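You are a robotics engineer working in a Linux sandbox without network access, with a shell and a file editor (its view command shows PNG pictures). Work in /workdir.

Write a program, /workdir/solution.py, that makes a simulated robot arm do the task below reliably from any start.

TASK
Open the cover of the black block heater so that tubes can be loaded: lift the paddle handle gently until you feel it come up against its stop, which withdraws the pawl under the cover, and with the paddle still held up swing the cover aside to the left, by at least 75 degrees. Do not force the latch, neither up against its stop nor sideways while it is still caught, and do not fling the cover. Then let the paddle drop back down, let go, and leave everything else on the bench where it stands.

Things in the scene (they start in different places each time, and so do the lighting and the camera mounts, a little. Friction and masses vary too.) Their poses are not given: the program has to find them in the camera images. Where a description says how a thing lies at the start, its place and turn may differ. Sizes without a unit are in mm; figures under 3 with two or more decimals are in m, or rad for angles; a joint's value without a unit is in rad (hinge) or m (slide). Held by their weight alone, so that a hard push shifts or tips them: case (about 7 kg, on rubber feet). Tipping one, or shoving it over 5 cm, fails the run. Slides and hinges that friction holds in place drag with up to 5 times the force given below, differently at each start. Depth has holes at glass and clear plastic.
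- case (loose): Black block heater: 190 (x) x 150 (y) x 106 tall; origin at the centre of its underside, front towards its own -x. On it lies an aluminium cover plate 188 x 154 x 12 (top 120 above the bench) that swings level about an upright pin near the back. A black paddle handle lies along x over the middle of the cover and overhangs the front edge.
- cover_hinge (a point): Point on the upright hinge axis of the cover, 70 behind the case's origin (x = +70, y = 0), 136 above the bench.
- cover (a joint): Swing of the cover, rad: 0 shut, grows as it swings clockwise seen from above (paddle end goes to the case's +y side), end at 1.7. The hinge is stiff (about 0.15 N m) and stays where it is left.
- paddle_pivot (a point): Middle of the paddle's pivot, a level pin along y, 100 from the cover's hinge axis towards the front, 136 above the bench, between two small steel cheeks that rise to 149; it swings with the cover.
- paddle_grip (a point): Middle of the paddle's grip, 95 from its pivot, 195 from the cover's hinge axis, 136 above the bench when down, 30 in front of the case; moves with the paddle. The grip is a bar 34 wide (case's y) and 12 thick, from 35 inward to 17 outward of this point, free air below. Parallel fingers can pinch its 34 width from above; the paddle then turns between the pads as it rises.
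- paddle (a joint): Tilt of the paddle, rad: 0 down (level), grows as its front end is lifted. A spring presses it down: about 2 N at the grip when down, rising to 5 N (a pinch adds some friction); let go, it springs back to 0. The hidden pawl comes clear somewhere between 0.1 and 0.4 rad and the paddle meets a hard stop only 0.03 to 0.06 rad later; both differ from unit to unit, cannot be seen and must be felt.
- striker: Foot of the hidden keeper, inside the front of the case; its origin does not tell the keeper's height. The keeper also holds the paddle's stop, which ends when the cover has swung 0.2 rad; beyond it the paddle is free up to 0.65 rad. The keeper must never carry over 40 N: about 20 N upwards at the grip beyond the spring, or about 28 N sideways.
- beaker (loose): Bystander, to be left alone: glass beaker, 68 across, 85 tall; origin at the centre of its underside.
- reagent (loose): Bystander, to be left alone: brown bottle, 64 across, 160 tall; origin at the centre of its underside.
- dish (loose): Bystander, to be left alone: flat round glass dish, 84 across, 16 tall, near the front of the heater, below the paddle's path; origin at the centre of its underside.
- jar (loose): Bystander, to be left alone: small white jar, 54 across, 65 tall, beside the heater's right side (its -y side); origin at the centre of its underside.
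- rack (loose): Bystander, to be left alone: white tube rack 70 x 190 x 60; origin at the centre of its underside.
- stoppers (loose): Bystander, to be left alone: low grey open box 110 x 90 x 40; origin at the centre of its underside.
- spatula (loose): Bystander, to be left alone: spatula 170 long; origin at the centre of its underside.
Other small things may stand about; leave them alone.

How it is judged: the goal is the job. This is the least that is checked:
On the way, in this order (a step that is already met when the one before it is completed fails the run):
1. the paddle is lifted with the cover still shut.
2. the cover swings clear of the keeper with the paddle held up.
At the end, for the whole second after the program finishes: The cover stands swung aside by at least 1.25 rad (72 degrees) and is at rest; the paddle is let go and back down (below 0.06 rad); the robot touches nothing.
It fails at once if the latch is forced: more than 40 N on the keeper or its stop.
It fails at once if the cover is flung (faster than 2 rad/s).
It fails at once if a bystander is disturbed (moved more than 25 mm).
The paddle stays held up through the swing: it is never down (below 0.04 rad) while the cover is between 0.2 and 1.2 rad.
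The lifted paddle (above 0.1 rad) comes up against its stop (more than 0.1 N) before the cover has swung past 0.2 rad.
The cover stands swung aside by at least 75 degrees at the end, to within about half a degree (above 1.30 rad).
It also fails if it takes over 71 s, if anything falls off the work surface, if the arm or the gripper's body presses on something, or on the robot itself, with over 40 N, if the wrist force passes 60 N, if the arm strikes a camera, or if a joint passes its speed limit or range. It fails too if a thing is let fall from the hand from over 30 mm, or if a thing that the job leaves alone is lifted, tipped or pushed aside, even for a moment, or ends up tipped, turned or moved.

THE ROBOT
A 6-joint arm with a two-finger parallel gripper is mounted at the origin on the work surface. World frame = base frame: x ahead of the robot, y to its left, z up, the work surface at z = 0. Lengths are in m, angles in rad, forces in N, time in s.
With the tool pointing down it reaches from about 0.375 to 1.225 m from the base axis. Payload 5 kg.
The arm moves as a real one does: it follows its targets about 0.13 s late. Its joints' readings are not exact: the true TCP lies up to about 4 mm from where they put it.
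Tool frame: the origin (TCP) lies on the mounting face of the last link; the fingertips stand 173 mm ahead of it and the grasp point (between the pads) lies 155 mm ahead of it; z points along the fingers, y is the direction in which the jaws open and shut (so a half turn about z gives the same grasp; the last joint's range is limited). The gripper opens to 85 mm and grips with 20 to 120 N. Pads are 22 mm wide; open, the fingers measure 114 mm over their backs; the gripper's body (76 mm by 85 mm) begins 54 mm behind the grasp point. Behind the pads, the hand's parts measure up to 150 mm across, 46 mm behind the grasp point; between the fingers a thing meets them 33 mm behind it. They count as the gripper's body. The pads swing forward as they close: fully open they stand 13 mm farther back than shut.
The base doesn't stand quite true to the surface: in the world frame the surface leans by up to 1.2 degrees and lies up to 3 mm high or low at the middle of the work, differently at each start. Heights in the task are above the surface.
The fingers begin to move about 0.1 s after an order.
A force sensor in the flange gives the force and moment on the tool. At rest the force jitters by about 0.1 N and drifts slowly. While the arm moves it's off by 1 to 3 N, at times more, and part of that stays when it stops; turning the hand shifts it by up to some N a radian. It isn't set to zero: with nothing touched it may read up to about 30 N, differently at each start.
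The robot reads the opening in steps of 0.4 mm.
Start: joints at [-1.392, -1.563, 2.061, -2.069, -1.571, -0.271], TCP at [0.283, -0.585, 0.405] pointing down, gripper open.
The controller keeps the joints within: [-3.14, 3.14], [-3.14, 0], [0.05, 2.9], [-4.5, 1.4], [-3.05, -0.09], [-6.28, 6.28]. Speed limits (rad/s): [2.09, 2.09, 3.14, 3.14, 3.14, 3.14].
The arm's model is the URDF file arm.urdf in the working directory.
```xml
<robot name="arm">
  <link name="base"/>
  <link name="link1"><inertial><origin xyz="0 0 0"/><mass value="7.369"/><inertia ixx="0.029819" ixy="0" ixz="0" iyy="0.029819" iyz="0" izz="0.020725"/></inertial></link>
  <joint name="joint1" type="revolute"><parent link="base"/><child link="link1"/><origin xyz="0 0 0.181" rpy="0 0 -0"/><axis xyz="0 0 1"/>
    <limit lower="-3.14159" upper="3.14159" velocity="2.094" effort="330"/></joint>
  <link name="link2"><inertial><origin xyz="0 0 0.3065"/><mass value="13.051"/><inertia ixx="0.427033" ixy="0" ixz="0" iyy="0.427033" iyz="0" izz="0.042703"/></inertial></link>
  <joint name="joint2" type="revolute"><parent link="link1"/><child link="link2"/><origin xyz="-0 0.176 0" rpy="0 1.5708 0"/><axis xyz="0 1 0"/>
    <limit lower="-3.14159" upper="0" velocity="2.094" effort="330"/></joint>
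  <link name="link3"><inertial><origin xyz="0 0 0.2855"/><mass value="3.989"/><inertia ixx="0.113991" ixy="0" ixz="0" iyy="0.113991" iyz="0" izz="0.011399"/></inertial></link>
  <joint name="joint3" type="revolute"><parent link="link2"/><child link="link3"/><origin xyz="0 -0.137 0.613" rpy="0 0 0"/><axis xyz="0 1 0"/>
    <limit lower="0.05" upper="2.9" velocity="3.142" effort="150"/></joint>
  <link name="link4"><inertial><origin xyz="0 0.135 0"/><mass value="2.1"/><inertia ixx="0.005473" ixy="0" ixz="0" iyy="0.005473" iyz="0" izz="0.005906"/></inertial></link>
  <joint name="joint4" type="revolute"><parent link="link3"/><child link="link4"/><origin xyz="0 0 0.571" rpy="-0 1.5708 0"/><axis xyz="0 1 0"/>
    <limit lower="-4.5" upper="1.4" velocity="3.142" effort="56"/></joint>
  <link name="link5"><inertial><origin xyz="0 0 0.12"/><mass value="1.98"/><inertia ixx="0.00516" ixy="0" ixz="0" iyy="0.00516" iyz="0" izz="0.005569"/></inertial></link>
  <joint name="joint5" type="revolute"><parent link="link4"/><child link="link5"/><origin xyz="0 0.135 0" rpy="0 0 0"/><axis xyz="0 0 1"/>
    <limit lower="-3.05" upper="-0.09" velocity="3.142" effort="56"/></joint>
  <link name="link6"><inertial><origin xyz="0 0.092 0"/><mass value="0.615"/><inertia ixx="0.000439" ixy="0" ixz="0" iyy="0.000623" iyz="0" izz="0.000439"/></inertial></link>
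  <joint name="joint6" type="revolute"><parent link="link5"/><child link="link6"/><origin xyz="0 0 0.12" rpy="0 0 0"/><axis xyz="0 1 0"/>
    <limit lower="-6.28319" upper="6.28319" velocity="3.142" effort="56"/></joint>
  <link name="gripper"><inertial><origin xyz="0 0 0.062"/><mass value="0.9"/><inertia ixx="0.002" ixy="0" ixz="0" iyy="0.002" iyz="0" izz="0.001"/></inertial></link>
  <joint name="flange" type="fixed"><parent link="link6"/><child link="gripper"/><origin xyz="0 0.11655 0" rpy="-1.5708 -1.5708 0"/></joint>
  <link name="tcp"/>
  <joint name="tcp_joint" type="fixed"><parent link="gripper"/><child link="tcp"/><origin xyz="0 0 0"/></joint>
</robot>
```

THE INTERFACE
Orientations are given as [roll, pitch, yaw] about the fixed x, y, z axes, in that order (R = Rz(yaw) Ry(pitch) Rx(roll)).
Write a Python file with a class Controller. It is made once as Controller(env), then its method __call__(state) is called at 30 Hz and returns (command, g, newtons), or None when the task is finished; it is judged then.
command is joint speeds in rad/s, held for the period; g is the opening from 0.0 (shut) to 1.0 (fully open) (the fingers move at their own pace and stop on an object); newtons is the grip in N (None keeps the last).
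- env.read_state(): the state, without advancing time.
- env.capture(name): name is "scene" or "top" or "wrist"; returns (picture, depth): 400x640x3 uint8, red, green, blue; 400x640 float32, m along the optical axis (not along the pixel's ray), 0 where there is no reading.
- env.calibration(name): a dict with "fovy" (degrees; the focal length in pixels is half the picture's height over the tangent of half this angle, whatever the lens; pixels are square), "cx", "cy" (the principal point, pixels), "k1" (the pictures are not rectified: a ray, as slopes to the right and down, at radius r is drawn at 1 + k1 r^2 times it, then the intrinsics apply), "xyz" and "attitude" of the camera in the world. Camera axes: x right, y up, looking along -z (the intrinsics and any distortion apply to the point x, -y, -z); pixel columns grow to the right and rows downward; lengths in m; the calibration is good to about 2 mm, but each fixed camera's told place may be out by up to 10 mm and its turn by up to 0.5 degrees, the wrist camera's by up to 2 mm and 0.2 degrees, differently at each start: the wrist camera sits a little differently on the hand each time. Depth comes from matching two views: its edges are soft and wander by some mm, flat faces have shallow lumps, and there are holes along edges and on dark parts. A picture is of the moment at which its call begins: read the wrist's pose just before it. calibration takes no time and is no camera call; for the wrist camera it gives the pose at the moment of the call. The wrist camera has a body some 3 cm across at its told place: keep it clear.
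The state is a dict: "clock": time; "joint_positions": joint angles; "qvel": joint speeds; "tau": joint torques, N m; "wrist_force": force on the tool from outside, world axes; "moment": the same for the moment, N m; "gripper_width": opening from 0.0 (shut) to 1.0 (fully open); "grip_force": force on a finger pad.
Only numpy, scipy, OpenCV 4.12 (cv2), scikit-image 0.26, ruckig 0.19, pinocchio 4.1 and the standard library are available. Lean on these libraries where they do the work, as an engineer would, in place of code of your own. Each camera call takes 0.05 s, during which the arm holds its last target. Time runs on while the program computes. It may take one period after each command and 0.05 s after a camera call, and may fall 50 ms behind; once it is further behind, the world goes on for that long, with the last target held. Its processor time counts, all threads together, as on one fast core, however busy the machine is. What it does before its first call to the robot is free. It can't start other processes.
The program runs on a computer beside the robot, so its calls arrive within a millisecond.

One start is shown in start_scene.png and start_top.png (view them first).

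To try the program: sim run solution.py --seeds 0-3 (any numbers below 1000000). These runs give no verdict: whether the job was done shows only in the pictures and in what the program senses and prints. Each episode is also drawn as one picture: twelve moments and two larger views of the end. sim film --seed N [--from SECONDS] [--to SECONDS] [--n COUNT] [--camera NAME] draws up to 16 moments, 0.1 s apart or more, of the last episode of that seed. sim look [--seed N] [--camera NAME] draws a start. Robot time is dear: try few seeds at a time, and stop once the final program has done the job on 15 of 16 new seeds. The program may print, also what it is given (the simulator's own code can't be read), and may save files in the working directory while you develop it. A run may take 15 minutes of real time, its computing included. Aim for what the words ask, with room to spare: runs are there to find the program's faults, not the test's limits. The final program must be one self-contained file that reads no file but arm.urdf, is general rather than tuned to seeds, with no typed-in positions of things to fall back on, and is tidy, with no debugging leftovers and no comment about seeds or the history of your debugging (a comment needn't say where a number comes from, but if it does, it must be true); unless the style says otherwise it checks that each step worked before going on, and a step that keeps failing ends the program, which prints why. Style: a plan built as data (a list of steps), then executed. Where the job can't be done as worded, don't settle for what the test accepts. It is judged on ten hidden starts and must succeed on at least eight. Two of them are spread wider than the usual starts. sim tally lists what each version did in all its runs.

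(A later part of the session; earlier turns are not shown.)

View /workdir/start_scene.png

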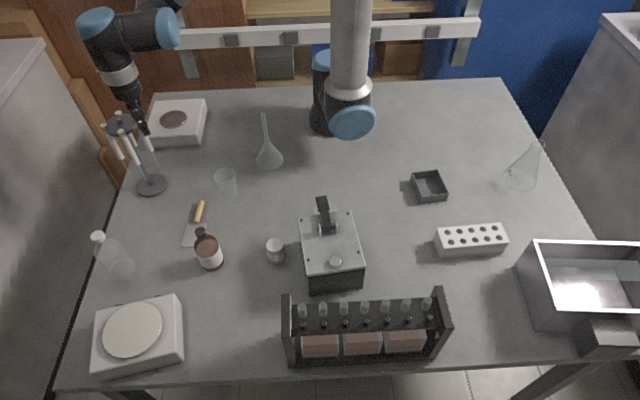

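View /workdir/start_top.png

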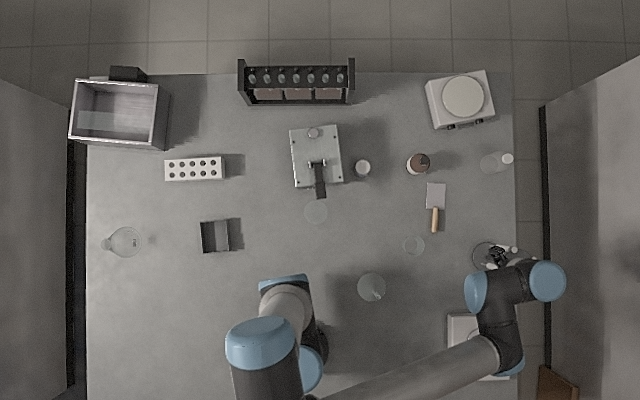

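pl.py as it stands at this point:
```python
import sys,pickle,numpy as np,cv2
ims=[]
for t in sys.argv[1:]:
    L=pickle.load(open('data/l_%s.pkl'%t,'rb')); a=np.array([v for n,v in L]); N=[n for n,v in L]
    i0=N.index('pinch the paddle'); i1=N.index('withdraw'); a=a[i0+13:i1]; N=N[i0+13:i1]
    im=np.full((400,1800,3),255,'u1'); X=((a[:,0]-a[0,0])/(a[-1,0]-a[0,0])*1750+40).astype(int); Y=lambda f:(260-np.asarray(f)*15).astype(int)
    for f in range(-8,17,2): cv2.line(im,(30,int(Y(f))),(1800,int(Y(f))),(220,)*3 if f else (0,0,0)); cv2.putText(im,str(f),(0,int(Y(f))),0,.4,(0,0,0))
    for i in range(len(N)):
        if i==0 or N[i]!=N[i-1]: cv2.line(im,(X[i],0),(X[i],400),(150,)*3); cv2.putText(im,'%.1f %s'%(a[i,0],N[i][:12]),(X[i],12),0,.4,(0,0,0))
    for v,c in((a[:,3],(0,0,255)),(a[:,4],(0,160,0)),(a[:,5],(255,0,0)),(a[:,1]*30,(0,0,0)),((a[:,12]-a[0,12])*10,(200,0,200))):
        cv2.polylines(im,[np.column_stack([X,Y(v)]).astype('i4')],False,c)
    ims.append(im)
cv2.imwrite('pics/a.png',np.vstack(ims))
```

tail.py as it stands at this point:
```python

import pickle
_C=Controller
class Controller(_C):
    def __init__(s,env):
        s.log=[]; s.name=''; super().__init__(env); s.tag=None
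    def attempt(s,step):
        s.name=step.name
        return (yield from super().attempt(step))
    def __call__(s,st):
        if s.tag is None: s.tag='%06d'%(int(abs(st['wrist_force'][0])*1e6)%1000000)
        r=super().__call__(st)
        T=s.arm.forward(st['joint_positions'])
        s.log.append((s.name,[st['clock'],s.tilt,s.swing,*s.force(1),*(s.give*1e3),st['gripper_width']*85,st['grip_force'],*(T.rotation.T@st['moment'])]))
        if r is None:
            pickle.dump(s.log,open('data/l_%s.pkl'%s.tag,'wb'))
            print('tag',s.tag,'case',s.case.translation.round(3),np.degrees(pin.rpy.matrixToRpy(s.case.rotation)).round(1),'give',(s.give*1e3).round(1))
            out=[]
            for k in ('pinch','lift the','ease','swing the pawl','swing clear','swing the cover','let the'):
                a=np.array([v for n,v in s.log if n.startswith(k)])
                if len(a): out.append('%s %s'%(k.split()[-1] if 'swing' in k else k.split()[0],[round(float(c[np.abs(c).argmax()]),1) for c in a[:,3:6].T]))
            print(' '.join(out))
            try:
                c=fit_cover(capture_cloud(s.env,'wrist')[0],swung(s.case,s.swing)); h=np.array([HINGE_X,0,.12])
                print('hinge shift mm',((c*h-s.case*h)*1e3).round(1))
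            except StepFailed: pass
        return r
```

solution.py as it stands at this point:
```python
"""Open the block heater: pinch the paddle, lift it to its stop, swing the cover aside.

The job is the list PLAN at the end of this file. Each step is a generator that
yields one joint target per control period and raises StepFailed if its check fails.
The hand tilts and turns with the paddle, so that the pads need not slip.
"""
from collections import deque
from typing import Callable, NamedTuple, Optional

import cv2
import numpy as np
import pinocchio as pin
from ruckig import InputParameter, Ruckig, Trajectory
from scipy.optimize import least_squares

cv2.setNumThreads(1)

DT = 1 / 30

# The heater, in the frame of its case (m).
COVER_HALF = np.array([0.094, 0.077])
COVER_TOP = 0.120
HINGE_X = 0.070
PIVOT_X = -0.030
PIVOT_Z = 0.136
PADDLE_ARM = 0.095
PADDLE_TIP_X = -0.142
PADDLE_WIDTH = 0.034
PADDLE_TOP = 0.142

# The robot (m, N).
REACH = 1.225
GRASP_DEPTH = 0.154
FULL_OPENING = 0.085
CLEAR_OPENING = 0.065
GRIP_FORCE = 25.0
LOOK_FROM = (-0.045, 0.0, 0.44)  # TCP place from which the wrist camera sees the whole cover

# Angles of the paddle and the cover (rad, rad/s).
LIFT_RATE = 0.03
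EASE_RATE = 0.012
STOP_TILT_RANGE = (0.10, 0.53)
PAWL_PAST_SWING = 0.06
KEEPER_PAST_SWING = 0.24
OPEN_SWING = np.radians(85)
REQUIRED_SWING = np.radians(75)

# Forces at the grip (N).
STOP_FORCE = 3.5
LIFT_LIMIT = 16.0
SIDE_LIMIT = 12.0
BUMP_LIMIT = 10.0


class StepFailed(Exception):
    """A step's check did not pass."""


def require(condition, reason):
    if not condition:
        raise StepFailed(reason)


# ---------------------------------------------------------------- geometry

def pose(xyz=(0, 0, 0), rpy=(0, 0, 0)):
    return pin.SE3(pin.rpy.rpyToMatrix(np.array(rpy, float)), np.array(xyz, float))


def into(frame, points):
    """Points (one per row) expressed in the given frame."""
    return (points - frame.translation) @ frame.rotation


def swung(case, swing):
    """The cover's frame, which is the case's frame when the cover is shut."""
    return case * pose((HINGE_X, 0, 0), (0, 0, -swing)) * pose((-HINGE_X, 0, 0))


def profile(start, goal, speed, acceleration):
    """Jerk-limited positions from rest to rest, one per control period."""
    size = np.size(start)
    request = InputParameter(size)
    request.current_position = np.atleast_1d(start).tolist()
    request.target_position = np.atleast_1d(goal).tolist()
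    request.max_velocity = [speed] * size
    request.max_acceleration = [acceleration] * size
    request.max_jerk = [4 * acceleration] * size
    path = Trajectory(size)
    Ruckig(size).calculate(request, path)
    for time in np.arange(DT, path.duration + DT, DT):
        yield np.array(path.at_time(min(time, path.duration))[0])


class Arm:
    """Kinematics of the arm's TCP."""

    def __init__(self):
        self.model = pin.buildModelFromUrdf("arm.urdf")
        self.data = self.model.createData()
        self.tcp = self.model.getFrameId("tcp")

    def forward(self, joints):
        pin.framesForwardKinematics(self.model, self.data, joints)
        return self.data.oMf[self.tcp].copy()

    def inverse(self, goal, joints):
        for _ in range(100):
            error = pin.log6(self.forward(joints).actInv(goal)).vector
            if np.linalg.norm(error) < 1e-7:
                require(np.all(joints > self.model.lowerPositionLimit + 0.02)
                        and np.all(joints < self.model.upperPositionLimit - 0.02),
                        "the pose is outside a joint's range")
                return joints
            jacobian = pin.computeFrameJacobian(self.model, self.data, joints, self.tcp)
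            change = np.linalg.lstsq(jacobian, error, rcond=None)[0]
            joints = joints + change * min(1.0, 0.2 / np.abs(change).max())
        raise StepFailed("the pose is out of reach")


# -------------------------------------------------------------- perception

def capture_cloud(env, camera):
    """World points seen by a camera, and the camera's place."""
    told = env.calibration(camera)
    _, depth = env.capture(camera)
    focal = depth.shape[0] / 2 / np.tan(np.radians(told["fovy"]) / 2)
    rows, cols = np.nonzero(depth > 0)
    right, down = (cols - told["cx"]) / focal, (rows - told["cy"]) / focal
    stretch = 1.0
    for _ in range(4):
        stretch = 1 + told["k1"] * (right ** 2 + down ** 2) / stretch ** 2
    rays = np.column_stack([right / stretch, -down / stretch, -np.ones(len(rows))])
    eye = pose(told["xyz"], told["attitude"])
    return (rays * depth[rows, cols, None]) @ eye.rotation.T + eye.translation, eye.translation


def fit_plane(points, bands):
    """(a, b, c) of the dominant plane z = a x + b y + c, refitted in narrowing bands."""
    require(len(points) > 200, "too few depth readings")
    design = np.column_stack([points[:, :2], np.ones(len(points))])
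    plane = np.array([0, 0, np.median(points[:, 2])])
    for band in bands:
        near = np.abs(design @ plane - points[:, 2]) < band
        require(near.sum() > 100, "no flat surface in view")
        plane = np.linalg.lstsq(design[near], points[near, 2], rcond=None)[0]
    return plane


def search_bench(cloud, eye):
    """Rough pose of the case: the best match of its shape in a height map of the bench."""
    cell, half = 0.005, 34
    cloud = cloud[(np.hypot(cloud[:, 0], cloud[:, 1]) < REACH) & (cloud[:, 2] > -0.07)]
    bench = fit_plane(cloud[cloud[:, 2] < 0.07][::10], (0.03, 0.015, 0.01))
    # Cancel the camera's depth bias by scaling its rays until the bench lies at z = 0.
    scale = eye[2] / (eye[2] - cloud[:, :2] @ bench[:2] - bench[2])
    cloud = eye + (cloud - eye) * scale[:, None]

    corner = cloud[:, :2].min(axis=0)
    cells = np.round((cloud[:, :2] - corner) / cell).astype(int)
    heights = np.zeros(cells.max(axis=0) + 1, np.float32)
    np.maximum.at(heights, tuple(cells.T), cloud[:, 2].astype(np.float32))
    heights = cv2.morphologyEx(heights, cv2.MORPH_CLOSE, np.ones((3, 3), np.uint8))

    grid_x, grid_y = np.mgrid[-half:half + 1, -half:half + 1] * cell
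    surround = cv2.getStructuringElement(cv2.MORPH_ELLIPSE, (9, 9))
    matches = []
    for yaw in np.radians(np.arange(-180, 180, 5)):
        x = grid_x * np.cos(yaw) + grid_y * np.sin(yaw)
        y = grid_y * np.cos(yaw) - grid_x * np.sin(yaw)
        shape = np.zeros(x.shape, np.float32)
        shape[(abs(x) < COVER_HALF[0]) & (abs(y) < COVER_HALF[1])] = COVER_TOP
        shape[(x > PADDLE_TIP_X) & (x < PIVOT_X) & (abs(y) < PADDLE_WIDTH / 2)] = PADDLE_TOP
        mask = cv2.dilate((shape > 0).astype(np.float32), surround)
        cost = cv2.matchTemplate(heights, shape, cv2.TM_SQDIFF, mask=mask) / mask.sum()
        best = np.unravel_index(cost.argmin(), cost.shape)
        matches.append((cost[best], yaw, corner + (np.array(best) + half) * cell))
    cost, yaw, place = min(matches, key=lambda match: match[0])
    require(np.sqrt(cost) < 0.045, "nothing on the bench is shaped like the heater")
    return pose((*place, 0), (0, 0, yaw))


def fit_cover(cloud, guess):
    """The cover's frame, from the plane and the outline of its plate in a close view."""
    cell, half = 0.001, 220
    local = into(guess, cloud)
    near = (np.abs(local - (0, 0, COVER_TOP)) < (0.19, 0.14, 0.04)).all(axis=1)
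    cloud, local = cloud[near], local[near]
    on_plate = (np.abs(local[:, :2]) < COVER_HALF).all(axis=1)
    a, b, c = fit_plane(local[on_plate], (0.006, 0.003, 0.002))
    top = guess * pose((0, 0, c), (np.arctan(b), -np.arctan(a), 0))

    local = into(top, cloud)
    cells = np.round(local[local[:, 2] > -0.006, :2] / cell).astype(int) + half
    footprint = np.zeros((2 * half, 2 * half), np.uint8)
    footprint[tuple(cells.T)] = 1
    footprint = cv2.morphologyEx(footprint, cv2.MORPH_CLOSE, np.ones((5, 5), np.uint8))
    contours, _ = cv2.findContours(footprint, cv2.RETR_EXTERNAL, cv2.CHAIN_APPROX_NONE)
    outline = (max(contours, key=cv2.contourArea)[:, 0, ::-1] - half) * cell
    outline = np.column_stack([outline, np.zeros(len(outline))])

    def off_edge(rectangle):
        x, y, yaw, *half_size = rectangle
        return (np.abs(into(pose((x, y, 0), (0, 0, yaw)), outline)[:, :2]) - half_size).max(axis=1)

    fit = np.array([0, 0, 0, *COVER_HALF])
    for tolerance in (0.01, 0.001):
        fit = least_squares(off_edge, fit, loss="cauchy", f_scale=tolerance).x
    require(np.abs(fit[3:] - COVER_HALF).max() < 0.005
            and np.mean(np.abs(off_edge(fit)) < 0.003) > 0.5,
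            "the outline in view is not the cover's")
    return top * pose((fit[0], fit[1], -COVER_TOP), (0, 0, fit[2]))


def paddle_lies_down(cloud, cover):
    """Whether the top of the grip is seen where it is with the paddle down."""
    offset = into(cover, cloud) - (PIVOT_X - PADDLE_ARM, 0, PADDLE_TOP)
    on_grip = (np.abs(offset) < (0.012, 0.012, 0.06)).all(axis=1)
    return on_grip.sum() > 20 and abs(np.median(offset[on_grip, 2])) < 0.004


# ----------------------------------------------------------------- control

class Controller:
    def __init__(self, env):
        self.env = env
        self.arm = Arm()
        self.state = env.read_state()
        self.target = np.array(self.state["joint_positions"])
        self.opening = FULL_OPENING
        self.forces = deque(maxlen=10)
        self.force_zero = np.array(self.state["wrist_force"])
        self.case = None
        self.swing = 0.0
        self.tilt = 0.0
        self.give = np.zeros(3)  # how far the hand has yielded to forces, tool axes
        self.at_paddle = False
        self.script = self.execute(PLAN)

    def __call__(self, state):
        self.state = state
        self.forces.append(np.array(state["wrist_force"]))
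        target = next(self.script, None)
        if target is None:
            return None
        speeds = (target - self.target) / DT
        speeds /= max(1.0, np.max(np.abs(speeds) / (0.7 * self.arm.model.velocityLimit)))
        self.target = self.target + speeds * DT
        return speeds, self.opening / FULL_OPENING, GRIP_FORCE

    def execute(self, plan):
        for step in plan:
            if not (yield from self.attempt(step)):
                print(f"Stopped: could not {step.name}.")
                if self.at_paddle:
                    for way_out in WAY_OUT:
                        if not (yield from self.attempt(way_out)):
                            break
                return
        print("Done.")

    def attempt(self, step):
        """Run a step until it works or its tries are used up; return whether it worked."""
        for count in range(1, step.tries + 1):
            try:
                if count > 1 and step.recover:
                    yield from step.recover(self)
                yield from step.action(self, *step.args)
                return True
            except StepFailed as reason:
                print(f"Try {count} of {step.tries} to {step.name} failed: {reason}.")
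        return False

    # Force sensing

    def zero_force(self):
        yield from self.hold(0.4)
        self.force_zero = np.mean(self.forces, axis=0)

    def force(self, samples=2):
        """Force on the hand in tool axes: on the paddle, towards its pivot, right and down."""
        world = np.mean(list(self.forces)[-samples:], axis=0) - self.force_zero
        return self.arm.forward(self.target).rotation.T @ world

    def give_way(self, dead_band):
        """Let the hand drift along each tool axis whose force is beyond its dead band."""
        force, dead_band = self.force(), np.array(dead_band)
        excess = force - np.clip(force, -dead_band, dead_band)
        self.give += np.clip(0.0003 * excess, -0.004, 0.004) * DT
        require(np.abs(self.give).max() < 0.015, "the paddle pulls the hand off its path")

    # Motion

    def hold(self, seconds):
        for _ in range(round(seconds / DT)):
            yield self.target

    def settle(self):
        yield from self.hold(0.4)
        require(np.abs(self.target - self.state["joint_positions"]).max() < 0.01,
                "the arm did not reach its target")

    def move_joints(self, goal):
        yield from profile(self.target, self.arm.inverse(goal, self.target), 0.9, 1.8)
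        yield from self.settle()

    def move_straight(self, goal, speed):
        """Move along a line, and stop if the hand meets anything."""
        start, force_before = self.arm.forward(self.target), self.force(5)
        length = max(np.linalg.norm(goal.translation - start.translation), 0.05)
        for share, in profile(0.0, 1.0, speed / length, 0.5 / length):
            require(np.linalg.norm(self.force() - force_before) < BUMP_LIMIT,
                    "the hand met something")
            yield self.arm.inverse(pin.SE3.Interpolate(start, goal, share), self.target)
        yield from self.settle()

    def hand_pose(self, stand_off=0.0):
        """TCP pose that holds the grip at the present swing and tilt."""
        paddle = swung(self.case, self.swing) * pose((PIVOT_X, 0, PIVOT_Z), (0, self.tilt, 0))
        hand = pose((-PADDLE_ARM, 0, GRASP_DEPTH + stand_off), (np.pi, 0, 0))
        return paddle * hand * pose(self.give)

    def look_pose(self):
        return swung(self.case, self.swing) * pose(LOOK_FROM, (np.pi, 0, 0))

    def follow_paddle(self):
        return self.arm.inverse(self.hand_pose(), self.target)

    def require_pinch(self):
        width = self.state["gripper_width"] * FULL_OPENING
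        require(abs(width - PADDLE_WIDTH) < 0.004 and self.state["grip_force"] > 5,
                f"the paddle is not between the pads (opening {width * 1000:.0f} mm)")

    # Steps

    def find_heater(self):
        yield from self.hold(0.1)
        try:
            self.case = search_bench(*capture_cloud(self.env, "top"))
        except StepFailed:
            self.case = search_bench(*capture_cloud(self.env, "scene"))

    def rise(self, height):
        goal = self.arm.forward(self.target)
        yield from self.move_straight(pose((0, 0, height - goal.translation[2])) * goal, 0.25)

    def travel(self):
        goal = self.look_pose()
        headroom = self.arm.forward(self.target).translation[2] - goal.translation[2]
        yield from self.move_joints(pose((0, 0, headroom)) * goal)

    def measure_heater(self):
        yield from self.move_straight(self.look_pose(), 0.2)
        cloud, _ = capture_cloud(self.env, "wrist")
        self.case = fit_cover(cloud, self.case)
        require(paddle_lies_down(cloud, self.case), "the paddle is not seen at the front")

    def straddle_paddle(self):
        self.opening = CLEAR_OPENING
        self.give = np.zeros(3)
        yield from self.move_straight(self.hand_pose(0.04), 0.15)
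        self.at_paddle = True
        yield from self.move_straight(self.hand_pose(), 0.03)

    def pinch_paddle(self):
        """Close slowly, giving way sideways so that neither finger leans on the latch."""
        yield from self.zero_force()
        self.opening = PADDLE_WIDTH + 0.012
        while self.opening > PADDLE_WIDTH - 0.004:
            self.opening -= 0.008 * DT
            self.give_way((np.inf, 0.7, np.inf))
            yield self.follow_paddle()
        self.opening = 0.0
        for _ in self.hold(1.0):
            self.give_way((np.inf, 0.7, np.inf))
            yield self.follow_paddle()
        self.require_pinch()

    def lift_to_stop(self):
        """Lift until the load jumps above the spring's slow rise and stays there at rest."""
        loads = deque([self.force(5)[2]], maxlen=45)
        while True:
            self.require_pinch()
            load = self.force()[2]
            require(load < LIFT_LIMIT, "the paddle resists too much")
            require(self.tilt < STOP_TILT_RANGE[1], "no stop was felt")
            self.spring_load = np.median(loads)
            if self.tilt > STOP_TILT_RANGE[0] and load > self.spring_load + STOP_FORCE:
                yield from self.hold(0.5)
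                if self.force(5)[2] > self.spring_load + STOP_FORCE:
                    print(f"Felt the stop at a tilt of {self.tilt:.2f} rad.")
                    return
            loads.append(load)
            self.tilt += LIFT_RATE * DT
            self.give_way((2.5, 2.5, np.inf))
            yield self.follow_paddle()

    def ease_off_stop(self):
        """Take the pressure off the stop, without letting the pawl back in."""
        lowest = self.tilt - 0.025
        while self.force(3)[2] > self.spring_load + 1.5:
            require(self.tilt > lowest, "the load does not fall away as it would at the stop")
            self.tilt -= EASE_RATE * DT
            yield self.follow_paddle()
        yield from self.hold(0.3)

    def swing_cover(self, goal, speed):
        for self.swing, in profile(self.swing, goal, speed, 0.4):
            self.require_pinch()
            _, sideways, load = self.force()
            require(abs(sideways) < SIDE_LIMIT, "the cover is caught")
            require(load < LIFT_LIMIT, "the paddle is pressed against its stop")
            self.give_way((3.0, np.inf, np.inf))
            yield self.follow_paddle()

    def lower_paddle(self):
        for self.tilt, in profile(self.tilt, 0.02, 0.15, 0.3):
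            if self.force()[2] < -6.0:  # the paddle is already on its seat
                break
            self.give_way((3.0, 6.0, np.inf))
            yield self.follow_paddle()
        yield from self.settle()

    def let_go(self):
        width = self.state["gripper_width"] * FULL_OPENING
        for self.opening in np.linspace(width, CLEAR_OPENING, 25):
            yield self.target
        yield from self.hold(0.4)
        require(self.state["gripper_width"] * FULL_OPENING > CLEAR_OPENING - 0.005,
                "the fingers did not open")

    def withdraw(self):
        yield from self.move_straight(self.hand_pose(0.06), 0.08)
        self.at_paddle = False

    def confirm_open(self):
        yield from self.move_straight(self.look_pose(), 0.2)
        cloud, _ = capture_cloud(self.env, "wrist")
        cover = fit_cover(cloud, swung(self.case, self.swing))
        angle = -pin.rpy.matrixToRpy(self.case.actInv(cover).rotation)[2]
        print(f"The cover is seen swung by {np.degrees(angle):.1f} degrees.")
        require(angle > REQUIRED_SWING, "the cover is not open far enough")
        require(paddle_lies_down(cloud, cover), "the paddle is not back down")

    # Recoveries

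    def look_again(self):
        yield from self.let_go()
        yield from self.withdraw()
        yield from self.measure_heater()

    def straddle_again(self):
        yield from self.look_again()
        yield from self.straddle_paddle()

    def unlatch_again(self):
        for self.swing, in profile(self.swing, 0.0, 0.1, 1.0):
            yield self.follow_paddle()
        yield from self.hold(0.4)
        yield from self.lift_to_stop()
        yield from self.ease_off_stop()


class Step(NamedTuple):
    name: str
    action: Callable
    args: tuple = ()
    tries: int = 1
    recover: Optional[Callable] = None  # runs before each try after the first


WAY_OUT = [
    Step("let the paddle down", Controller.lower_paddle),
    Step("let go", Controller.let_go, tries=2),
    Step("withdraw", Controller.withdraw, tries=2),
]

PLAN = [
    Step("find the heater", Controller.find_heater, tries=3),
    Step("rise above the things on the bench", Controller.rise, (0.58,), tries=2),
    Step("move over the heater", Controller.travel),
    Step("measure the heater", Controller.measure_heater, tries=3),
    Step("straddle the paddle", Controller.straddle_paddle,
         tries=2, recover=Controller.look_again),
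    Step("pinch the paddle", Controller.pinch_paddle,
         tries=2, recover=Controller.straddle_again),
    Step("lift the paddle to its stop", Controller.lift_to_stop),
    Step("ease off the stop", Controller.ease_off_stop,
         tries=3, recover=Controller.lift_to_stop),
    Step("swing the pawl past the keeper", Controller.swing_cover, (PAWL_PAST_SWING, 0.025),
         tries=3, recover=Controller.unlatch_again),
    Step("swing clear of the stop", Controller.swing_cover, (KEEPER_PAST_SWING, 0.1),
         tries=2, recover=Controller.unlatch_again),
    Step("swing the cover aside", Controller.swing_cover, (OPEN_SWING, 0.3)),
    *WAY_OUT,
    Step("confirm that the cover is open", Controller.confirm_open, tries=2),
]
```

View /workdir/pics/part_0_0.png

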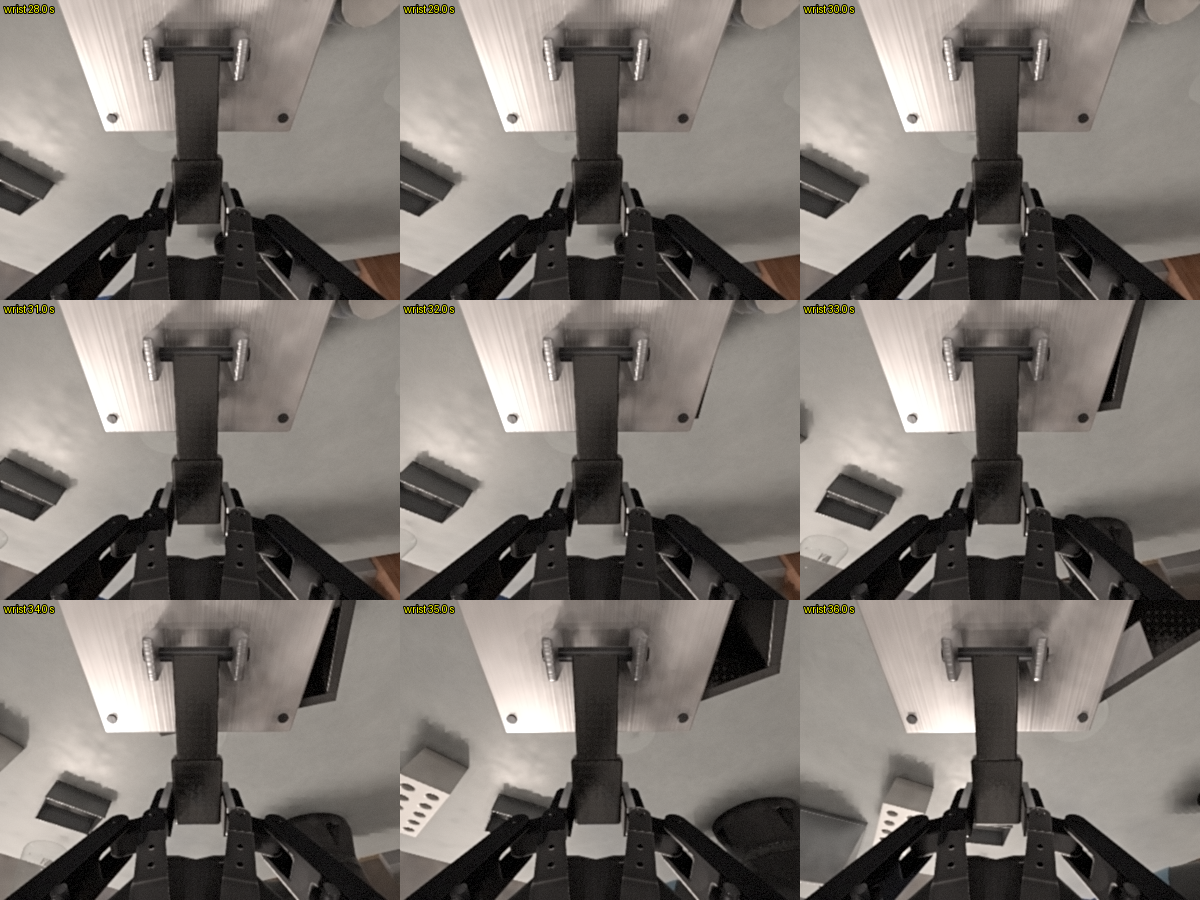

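```bash
cd /workdir; python3 - <<'E'
s=open('solution.py').read()
s=s.replace('''        self.force_zero = np.array(self.state["wrist_force"])
''','''        self.force_zero = np.zeros(3)
        self.spring_load = 0.0
''')
s=s.replace('''        self.forces.append(np.array(state["wrist_force"]))
''','''        # The sensor's offset turns with the hand, so forces are kept in tool axes.
        tool = self.arm.forward(state["joint_positions"])
        self.forces.append(tool.rotation.T @ state["wrist_force"])
''')
s=s.replace('''        world = np.mean(list(self.forces)[-samples:], axis=0) - self.force_zero
        return self.arm.forward(self.target).rotation.T @ world
''','''        return np.mean(list(self.forces)[-samples:], axis=0) - self.force_zero
''')
s=s.replace("self.spring_load + 1.5","self.spring_load + 4.5")
open('solution.py','w').write(s)
s=open('pl.py').read()
s=s.replace("(a[:,12]-a[0,12])*10","(a[:,12]-a[0,12]-.27*a[:,3]+.095*a[:,5])/.095")
open('pl.py','w').write(s)
E
cat solution.py tail.py > dev.py; sim run dev.py --seeds 0,2,3;  python3 pl.py 933051 221217 606005
```

View /workdir/pics/a.png

```text
seed 0: ran (47.73 s, 0.57 s of it while the program computed)
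  peaks (forces smoothed over 0.04 s; joint_speed as a share of its limit): {'wrist_N': 8.34, 'joint_speed': 0.43}
  printed:
    Felt the stop at a tilt of 0.39 rad.
    The cover is seen swung by 84.3 degrees.
    Done.
    tag 933051 case [ 0.548 -0.093  0.005] [  0.6   0.1 -23.5] give [-3.1 -0.5  0. ]
    pinch [-2.7, -6.6, 9.1] lift [6.6, -1.3, 6.9] ease [6.5, -0.8, 6.7] pawl [4.9, 6.1, 5.1] clear [-2.2, 4.6, 3.9] cover [-6.6, -1.8, 5.7] let [-4.5, -1.2, 5.5]
    hinge shift mm [2.7 1.5 0.2]
seed 2: ran (45.76 s, 0.59 s of it while the program computed)
  peaks (forces smoothed over 0.04 s; joint_speed as a share of its limit): {'wrist_N': 11.45, 'joint_speed': 0.43}
  printed:
    Felt the stop at a tilt of 0.34 rad.
    The cover is seen swung by 84.3 degrees.
    Done.
    tag 221217 case [ 0.639 -0.104  0.002] [ 0.5 -0.4  5. ] give [-2.4 -0.9  0. ]
    pinch [-2.4, -8.5, 7.8] lift [4.8, 1.9, 6.6] ease [4.8, 2.0, 6.5] pawl [3.8, 6.6, 6.4] clear [3.0, 6.5, 5.8] cover [-7.2, 3.7, 3.9] let [-4.1, 0.8, 3.6]
    hinge shift mm [1.8 2.6 0.3]
seed 3: ran (39.83 s, 0.57 s of it while the program computed)
  peaks (forces smoothed over 0.04 s; joint_speed as a share of its limit): {'wrist_N': 9.29, 'joint_speed': 0.43}
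  printed:
    Felt the stop at a tilt of 0.20 rad.
    The cover is seen swung by 84.2 degrees.
    Done.
    tag 606005 case [ 0.598 -0.167  0.003] [ 0.  -1.2 13.4] give [-0.9  0.2  0. ]
    pinch [-2.2, 2.2, -1.8] lift [4.9, 2.6, 6.9] ease [5.0, 2.7, 6.9] pawl [4.7, 5.8, 7.0] clear [3.2, 5.6, 6.6] cover [-5.8, -3.7, 2.5] let [-4.6, -4.4, 2.2]
    hinge shift mm [1.2 1.2 0.4]
seed 0 drawn, picture: /workdir/pics/film_17_0.png
seed 2 drawn, picture: /workdir/pics/film_17_2.png
seed 3 drawn, picture: /workdir/pics/film_17_3.png
3 run
```

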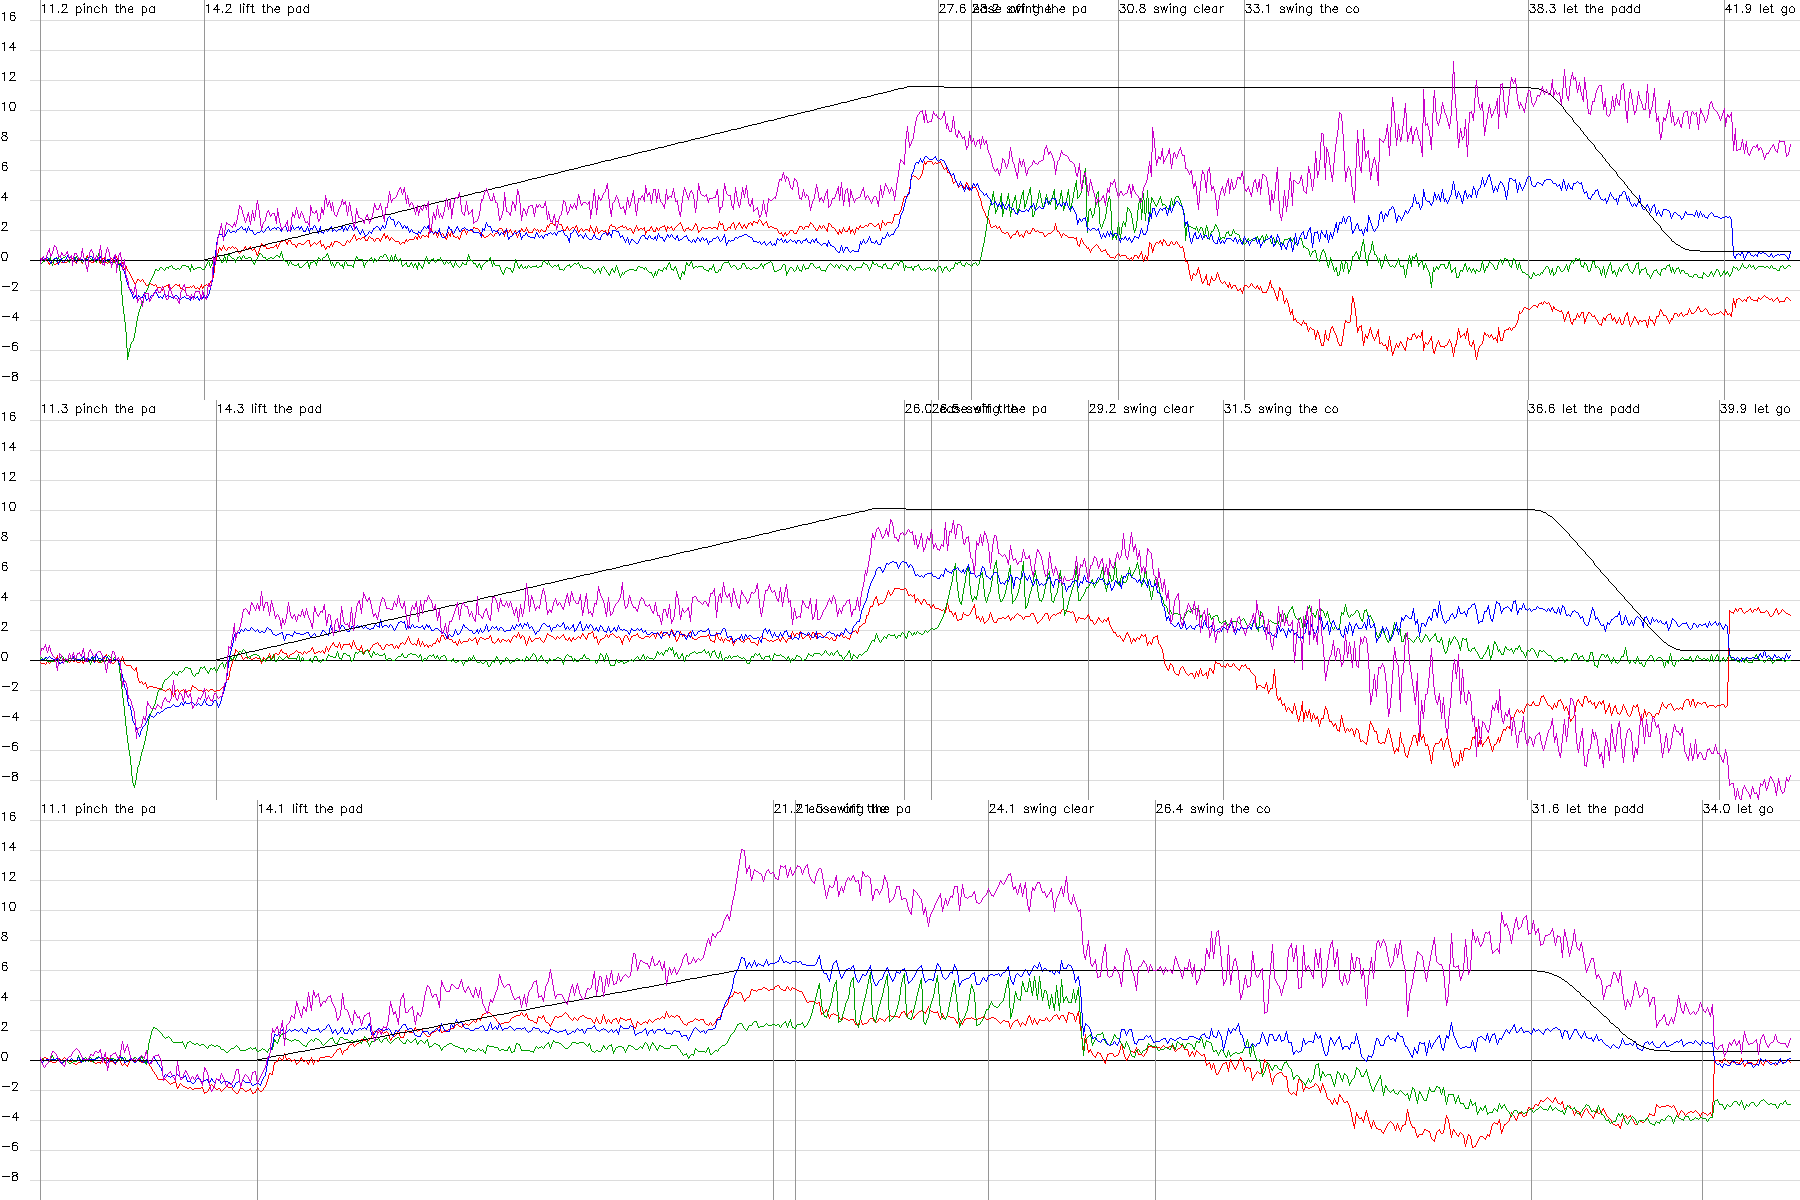

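```bash
cd /workdir; python3 - <<'E'
s=open('solution.py').read()
def rep(a,b):
    global s
    assert s.count(a)==1,a
    s=s.replace(a,b)
def between(a,b,new):
    global s
    i=s.index(a); j=s.index(b,i); s=s[:i]+new+s[j:]
between("LOOK_FROM =","\n\n# Angles",'''LOOK_X = -0.045  # TCP place over the case from which the wrist camera sees the whole cover
LOOK_HEIGHT = 0.43
TRAVEL_HEIGHT = 0.58''')
rep("GRIP_FORCE = 25.0","GRIP_FORCE = 30.0")
rep("PAWL_PAST_SWING = 0.06","PAWL_PAST_SWING = 0.09")
rep("np.radians(85)","np.radians(83)")
rep("STOP_FORCE = 3.5\n","STOP_FORCE = 3.5  # this much beyond the spring means that the stop is met\nEASE_FORCE = 6.5  # with this much beyond the spring the hand eases off the stop\n")
rep("SIDE_LIMIT = 12.0\n","LATCH_SIDE_LIMIT = 12.0\nFREE_SIDE_LIMIT = 20.0\n")
rep("max() < 0.005\n","max() < 0.006\n")
between("    def look_pose","    def follow_paddle",'''    def look_pose(self, height):
        return swung(self.case, self.swing) * pose((LOOK_X, 0, height), (np.pi, 0, 0))

''')
between("    def travel","        cloud, _",'''    def travel(self, height):
        goal = self.arm.inverse(self.look_pose(height), self.target)
        yield from profile(self.target, goal, 0.9, 1.8)
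        yield from self.settle()

    def move_to_look(self):
        yield from self.move_straight(self.look_pose(LOOK_HEIGHT), 0.2)

    def measure_heater(self):
        yield from self.hold(0.1)
''')
between("    def move_joints","    def move_straight","")
rep('''PADDLE_WIDTH + 0.012
        while self.opening > PADDLE_WIDTH - 0.004:
            self.opening -= 0.008 * DT''','''PADDLE_WIDTH + 0.010
        while self.opening > PADDLE_WIDTH - 0.004:
            self.opening -= 0.004 * DT''')
between("    def ease_off_stop","    def let_go",'''    def swing_cover(self, goal, speed, side_limit):
        """Swing with the paddle held up, lightly against its stop while the stop lasts."""
        for self.swing, in profile(self.swing, goal, speed, 0.4):
            self.require_pinch()
            _, sideways, load = self.force()
            require(abs(sideways) < side_limit, "the cover is caught")
            require(load < LIFT_LIMIT, "the paddle resists too much")
            if load > self.spring_load + EASE_FORCE and self.swing < KEEPER_PAST_SWING:
                self.tilt -= EASE_RATE * DT
            self.give_way((3.0, np.inf, np.inf))
            yield self.follow_paddle()

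    def lower_paddle(self):
        load = self.force(5)[2]
        for self.tilt, in profile(self.tilt, min(self.tilt, 0.02), 0.15, 0.3):
            if self.force()[2] < load - BUMP_LIMIT:  # the paddle is already down
                break
            self.give_way((3.0, np.inf, np.inf))
            yield self.follow_paddle()
        yield from self.settle()

''')
rep('''    def confirm_open(self):
        yield from self.move_straight(self.look_pose(), 0.2)
''','''    def confirm_open(self):
        yield from self.hold(0.1)
''')
rep('''        yield from self.withdraw()
''','''        yield from self.withdraw()
        yield from self.move_to_look()
''')
rep("        yield from self.ease_off_stop()\n","")
rep('''            require(abs(sideways) < side_limit, "the cover is caught")
''','''            if abs(sideways) > side_limit:
                yield from self.swing_back(max(0.0, self.swing - 0.02))
                raise StepFailed("the cover is caught")
''')
rep('''        for self.swing, in profile(self.swing, 0.0, 0.1, 1.0):
            yield self.follow_paddle()
        yield from self.hold(0.4)
        yield from self.lift_to_stop()
''','''        yield from self.swing_back(0.0)
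        for self.tilt, in profile(self.tilt, self.tilt - 0.04, 0.1, 0.5):
            yield self.follow_paddle()
        yield from self.settle()
        yield from self.lift_to_stop()
''')
rep('''    def require_pinch''','''    def swing_back(self, goal):
        for self.swing, in profile(self.swing, goal, 0.1, 2.0):
            yield self.follow_paddle()

    def require_pinch''')
between('    Step("rise above','    Step("straddle','''    Step("rise above the things on the bench", Controller.rise, (TRAVEL_HEIGHT,), tries=2),
    Step("move over the heater", Controller.travel, (TRAVEL_HEIGHT,)),
    Step("measure the heater from above", Controller.measure_heater, tries=3),
    Step("move in for a close look", Controller.move_to_look, tries=2),
    Step("measure the heater closely", Controller.measure_heater, tries=3),
''')
between('    Step("ease off','    Step("confirm','''    Step("swing the pawl past the keeper", Controller.swing_cover,
         (PAWL_PAST_SWING, 0.025, LATCH_SIDE_LIMIT), tries=3, recover=Controller.unlatch_again),
    Step("swing clear of the stop", Controller.swing_cover,
         (KEEPER_PAST_SWING, 0.08, LATCH_SIDE_LIMIT), tries=2),
    Step("swing the cover aside", Controller.swing_cover,
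         (OPEN_SWING, 0.3, FREE_SIDE_LIMIT), tries=2),
    *WAY_OUT,
    Step("move up for a look", Controller.move_to_look, tries=2),
''')
open('solution.py','w').write(s)
s=open('tail.py').read()
rep("if len(a): out","a=a[13:] if k=='pinch' else a\n                if len(a): out")
open('tail.py','w').write(s)
E
cat solution.py tail.py > dev.py
cp dev.py fault.py; cat >> fault.py <<'E'
# faults: 3 mm sideways error in the measured pose, and a false stop at 0.15 rad
def shift(s):
    s.case=s.case*pose((0,-0.003,0)); yield from s.hold(0.1)
def short(s):
    while s.tilt<0.15:
        s.tilt+=LIFT_RATE*DT; yield s.follow_paddle()
    s.spring_load=2.
PLAN.insert(6,Step('shift',shift))
i=[p.name for p in PLAN].index("lift the paddle to its stop"); PLAN[i]=Step(PLAN[i].name,short)
E
sim run fault.py --seeds 1; python3 pl.py 748130
```

View /workdir/pics/a.png

```text
seed 1: ran (50.08 s, 0.5 s of it while the program computed)
  peaks (forces smoothed over 0.04 s; joint_speed as a share of its limit): {'wrist_N': 14.95, 'joint_speed': 0.43}
  printed:
    Try 1 of 3 to swing the pawl past the keeper failed: the cover is caught.
    Felt the stop at a tilt of 0.26 rad.
    The cover is seen swung by 82.6 degrees.
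    Done.
    tag 748130 case [ 0.569 -0.111  0.002] [-0.   0.9 10.3] give [-2.8 -1.5  0. ]
    pinch [-2.5, -7.8, -5.3] lift [2.4, 1.3, -3.4] pawl [5.0, 14.6, 8.8] clear [-4.5, 7.4, 6.4] cover [-7.2, 2.9, 2.2] let [-3.9, 1.2, 1.8]
    hinge shift mm [3.2 4.1 0.3]
seed 1 drawn, picture: /workdir/pics/film_18_1.png
1 run
```

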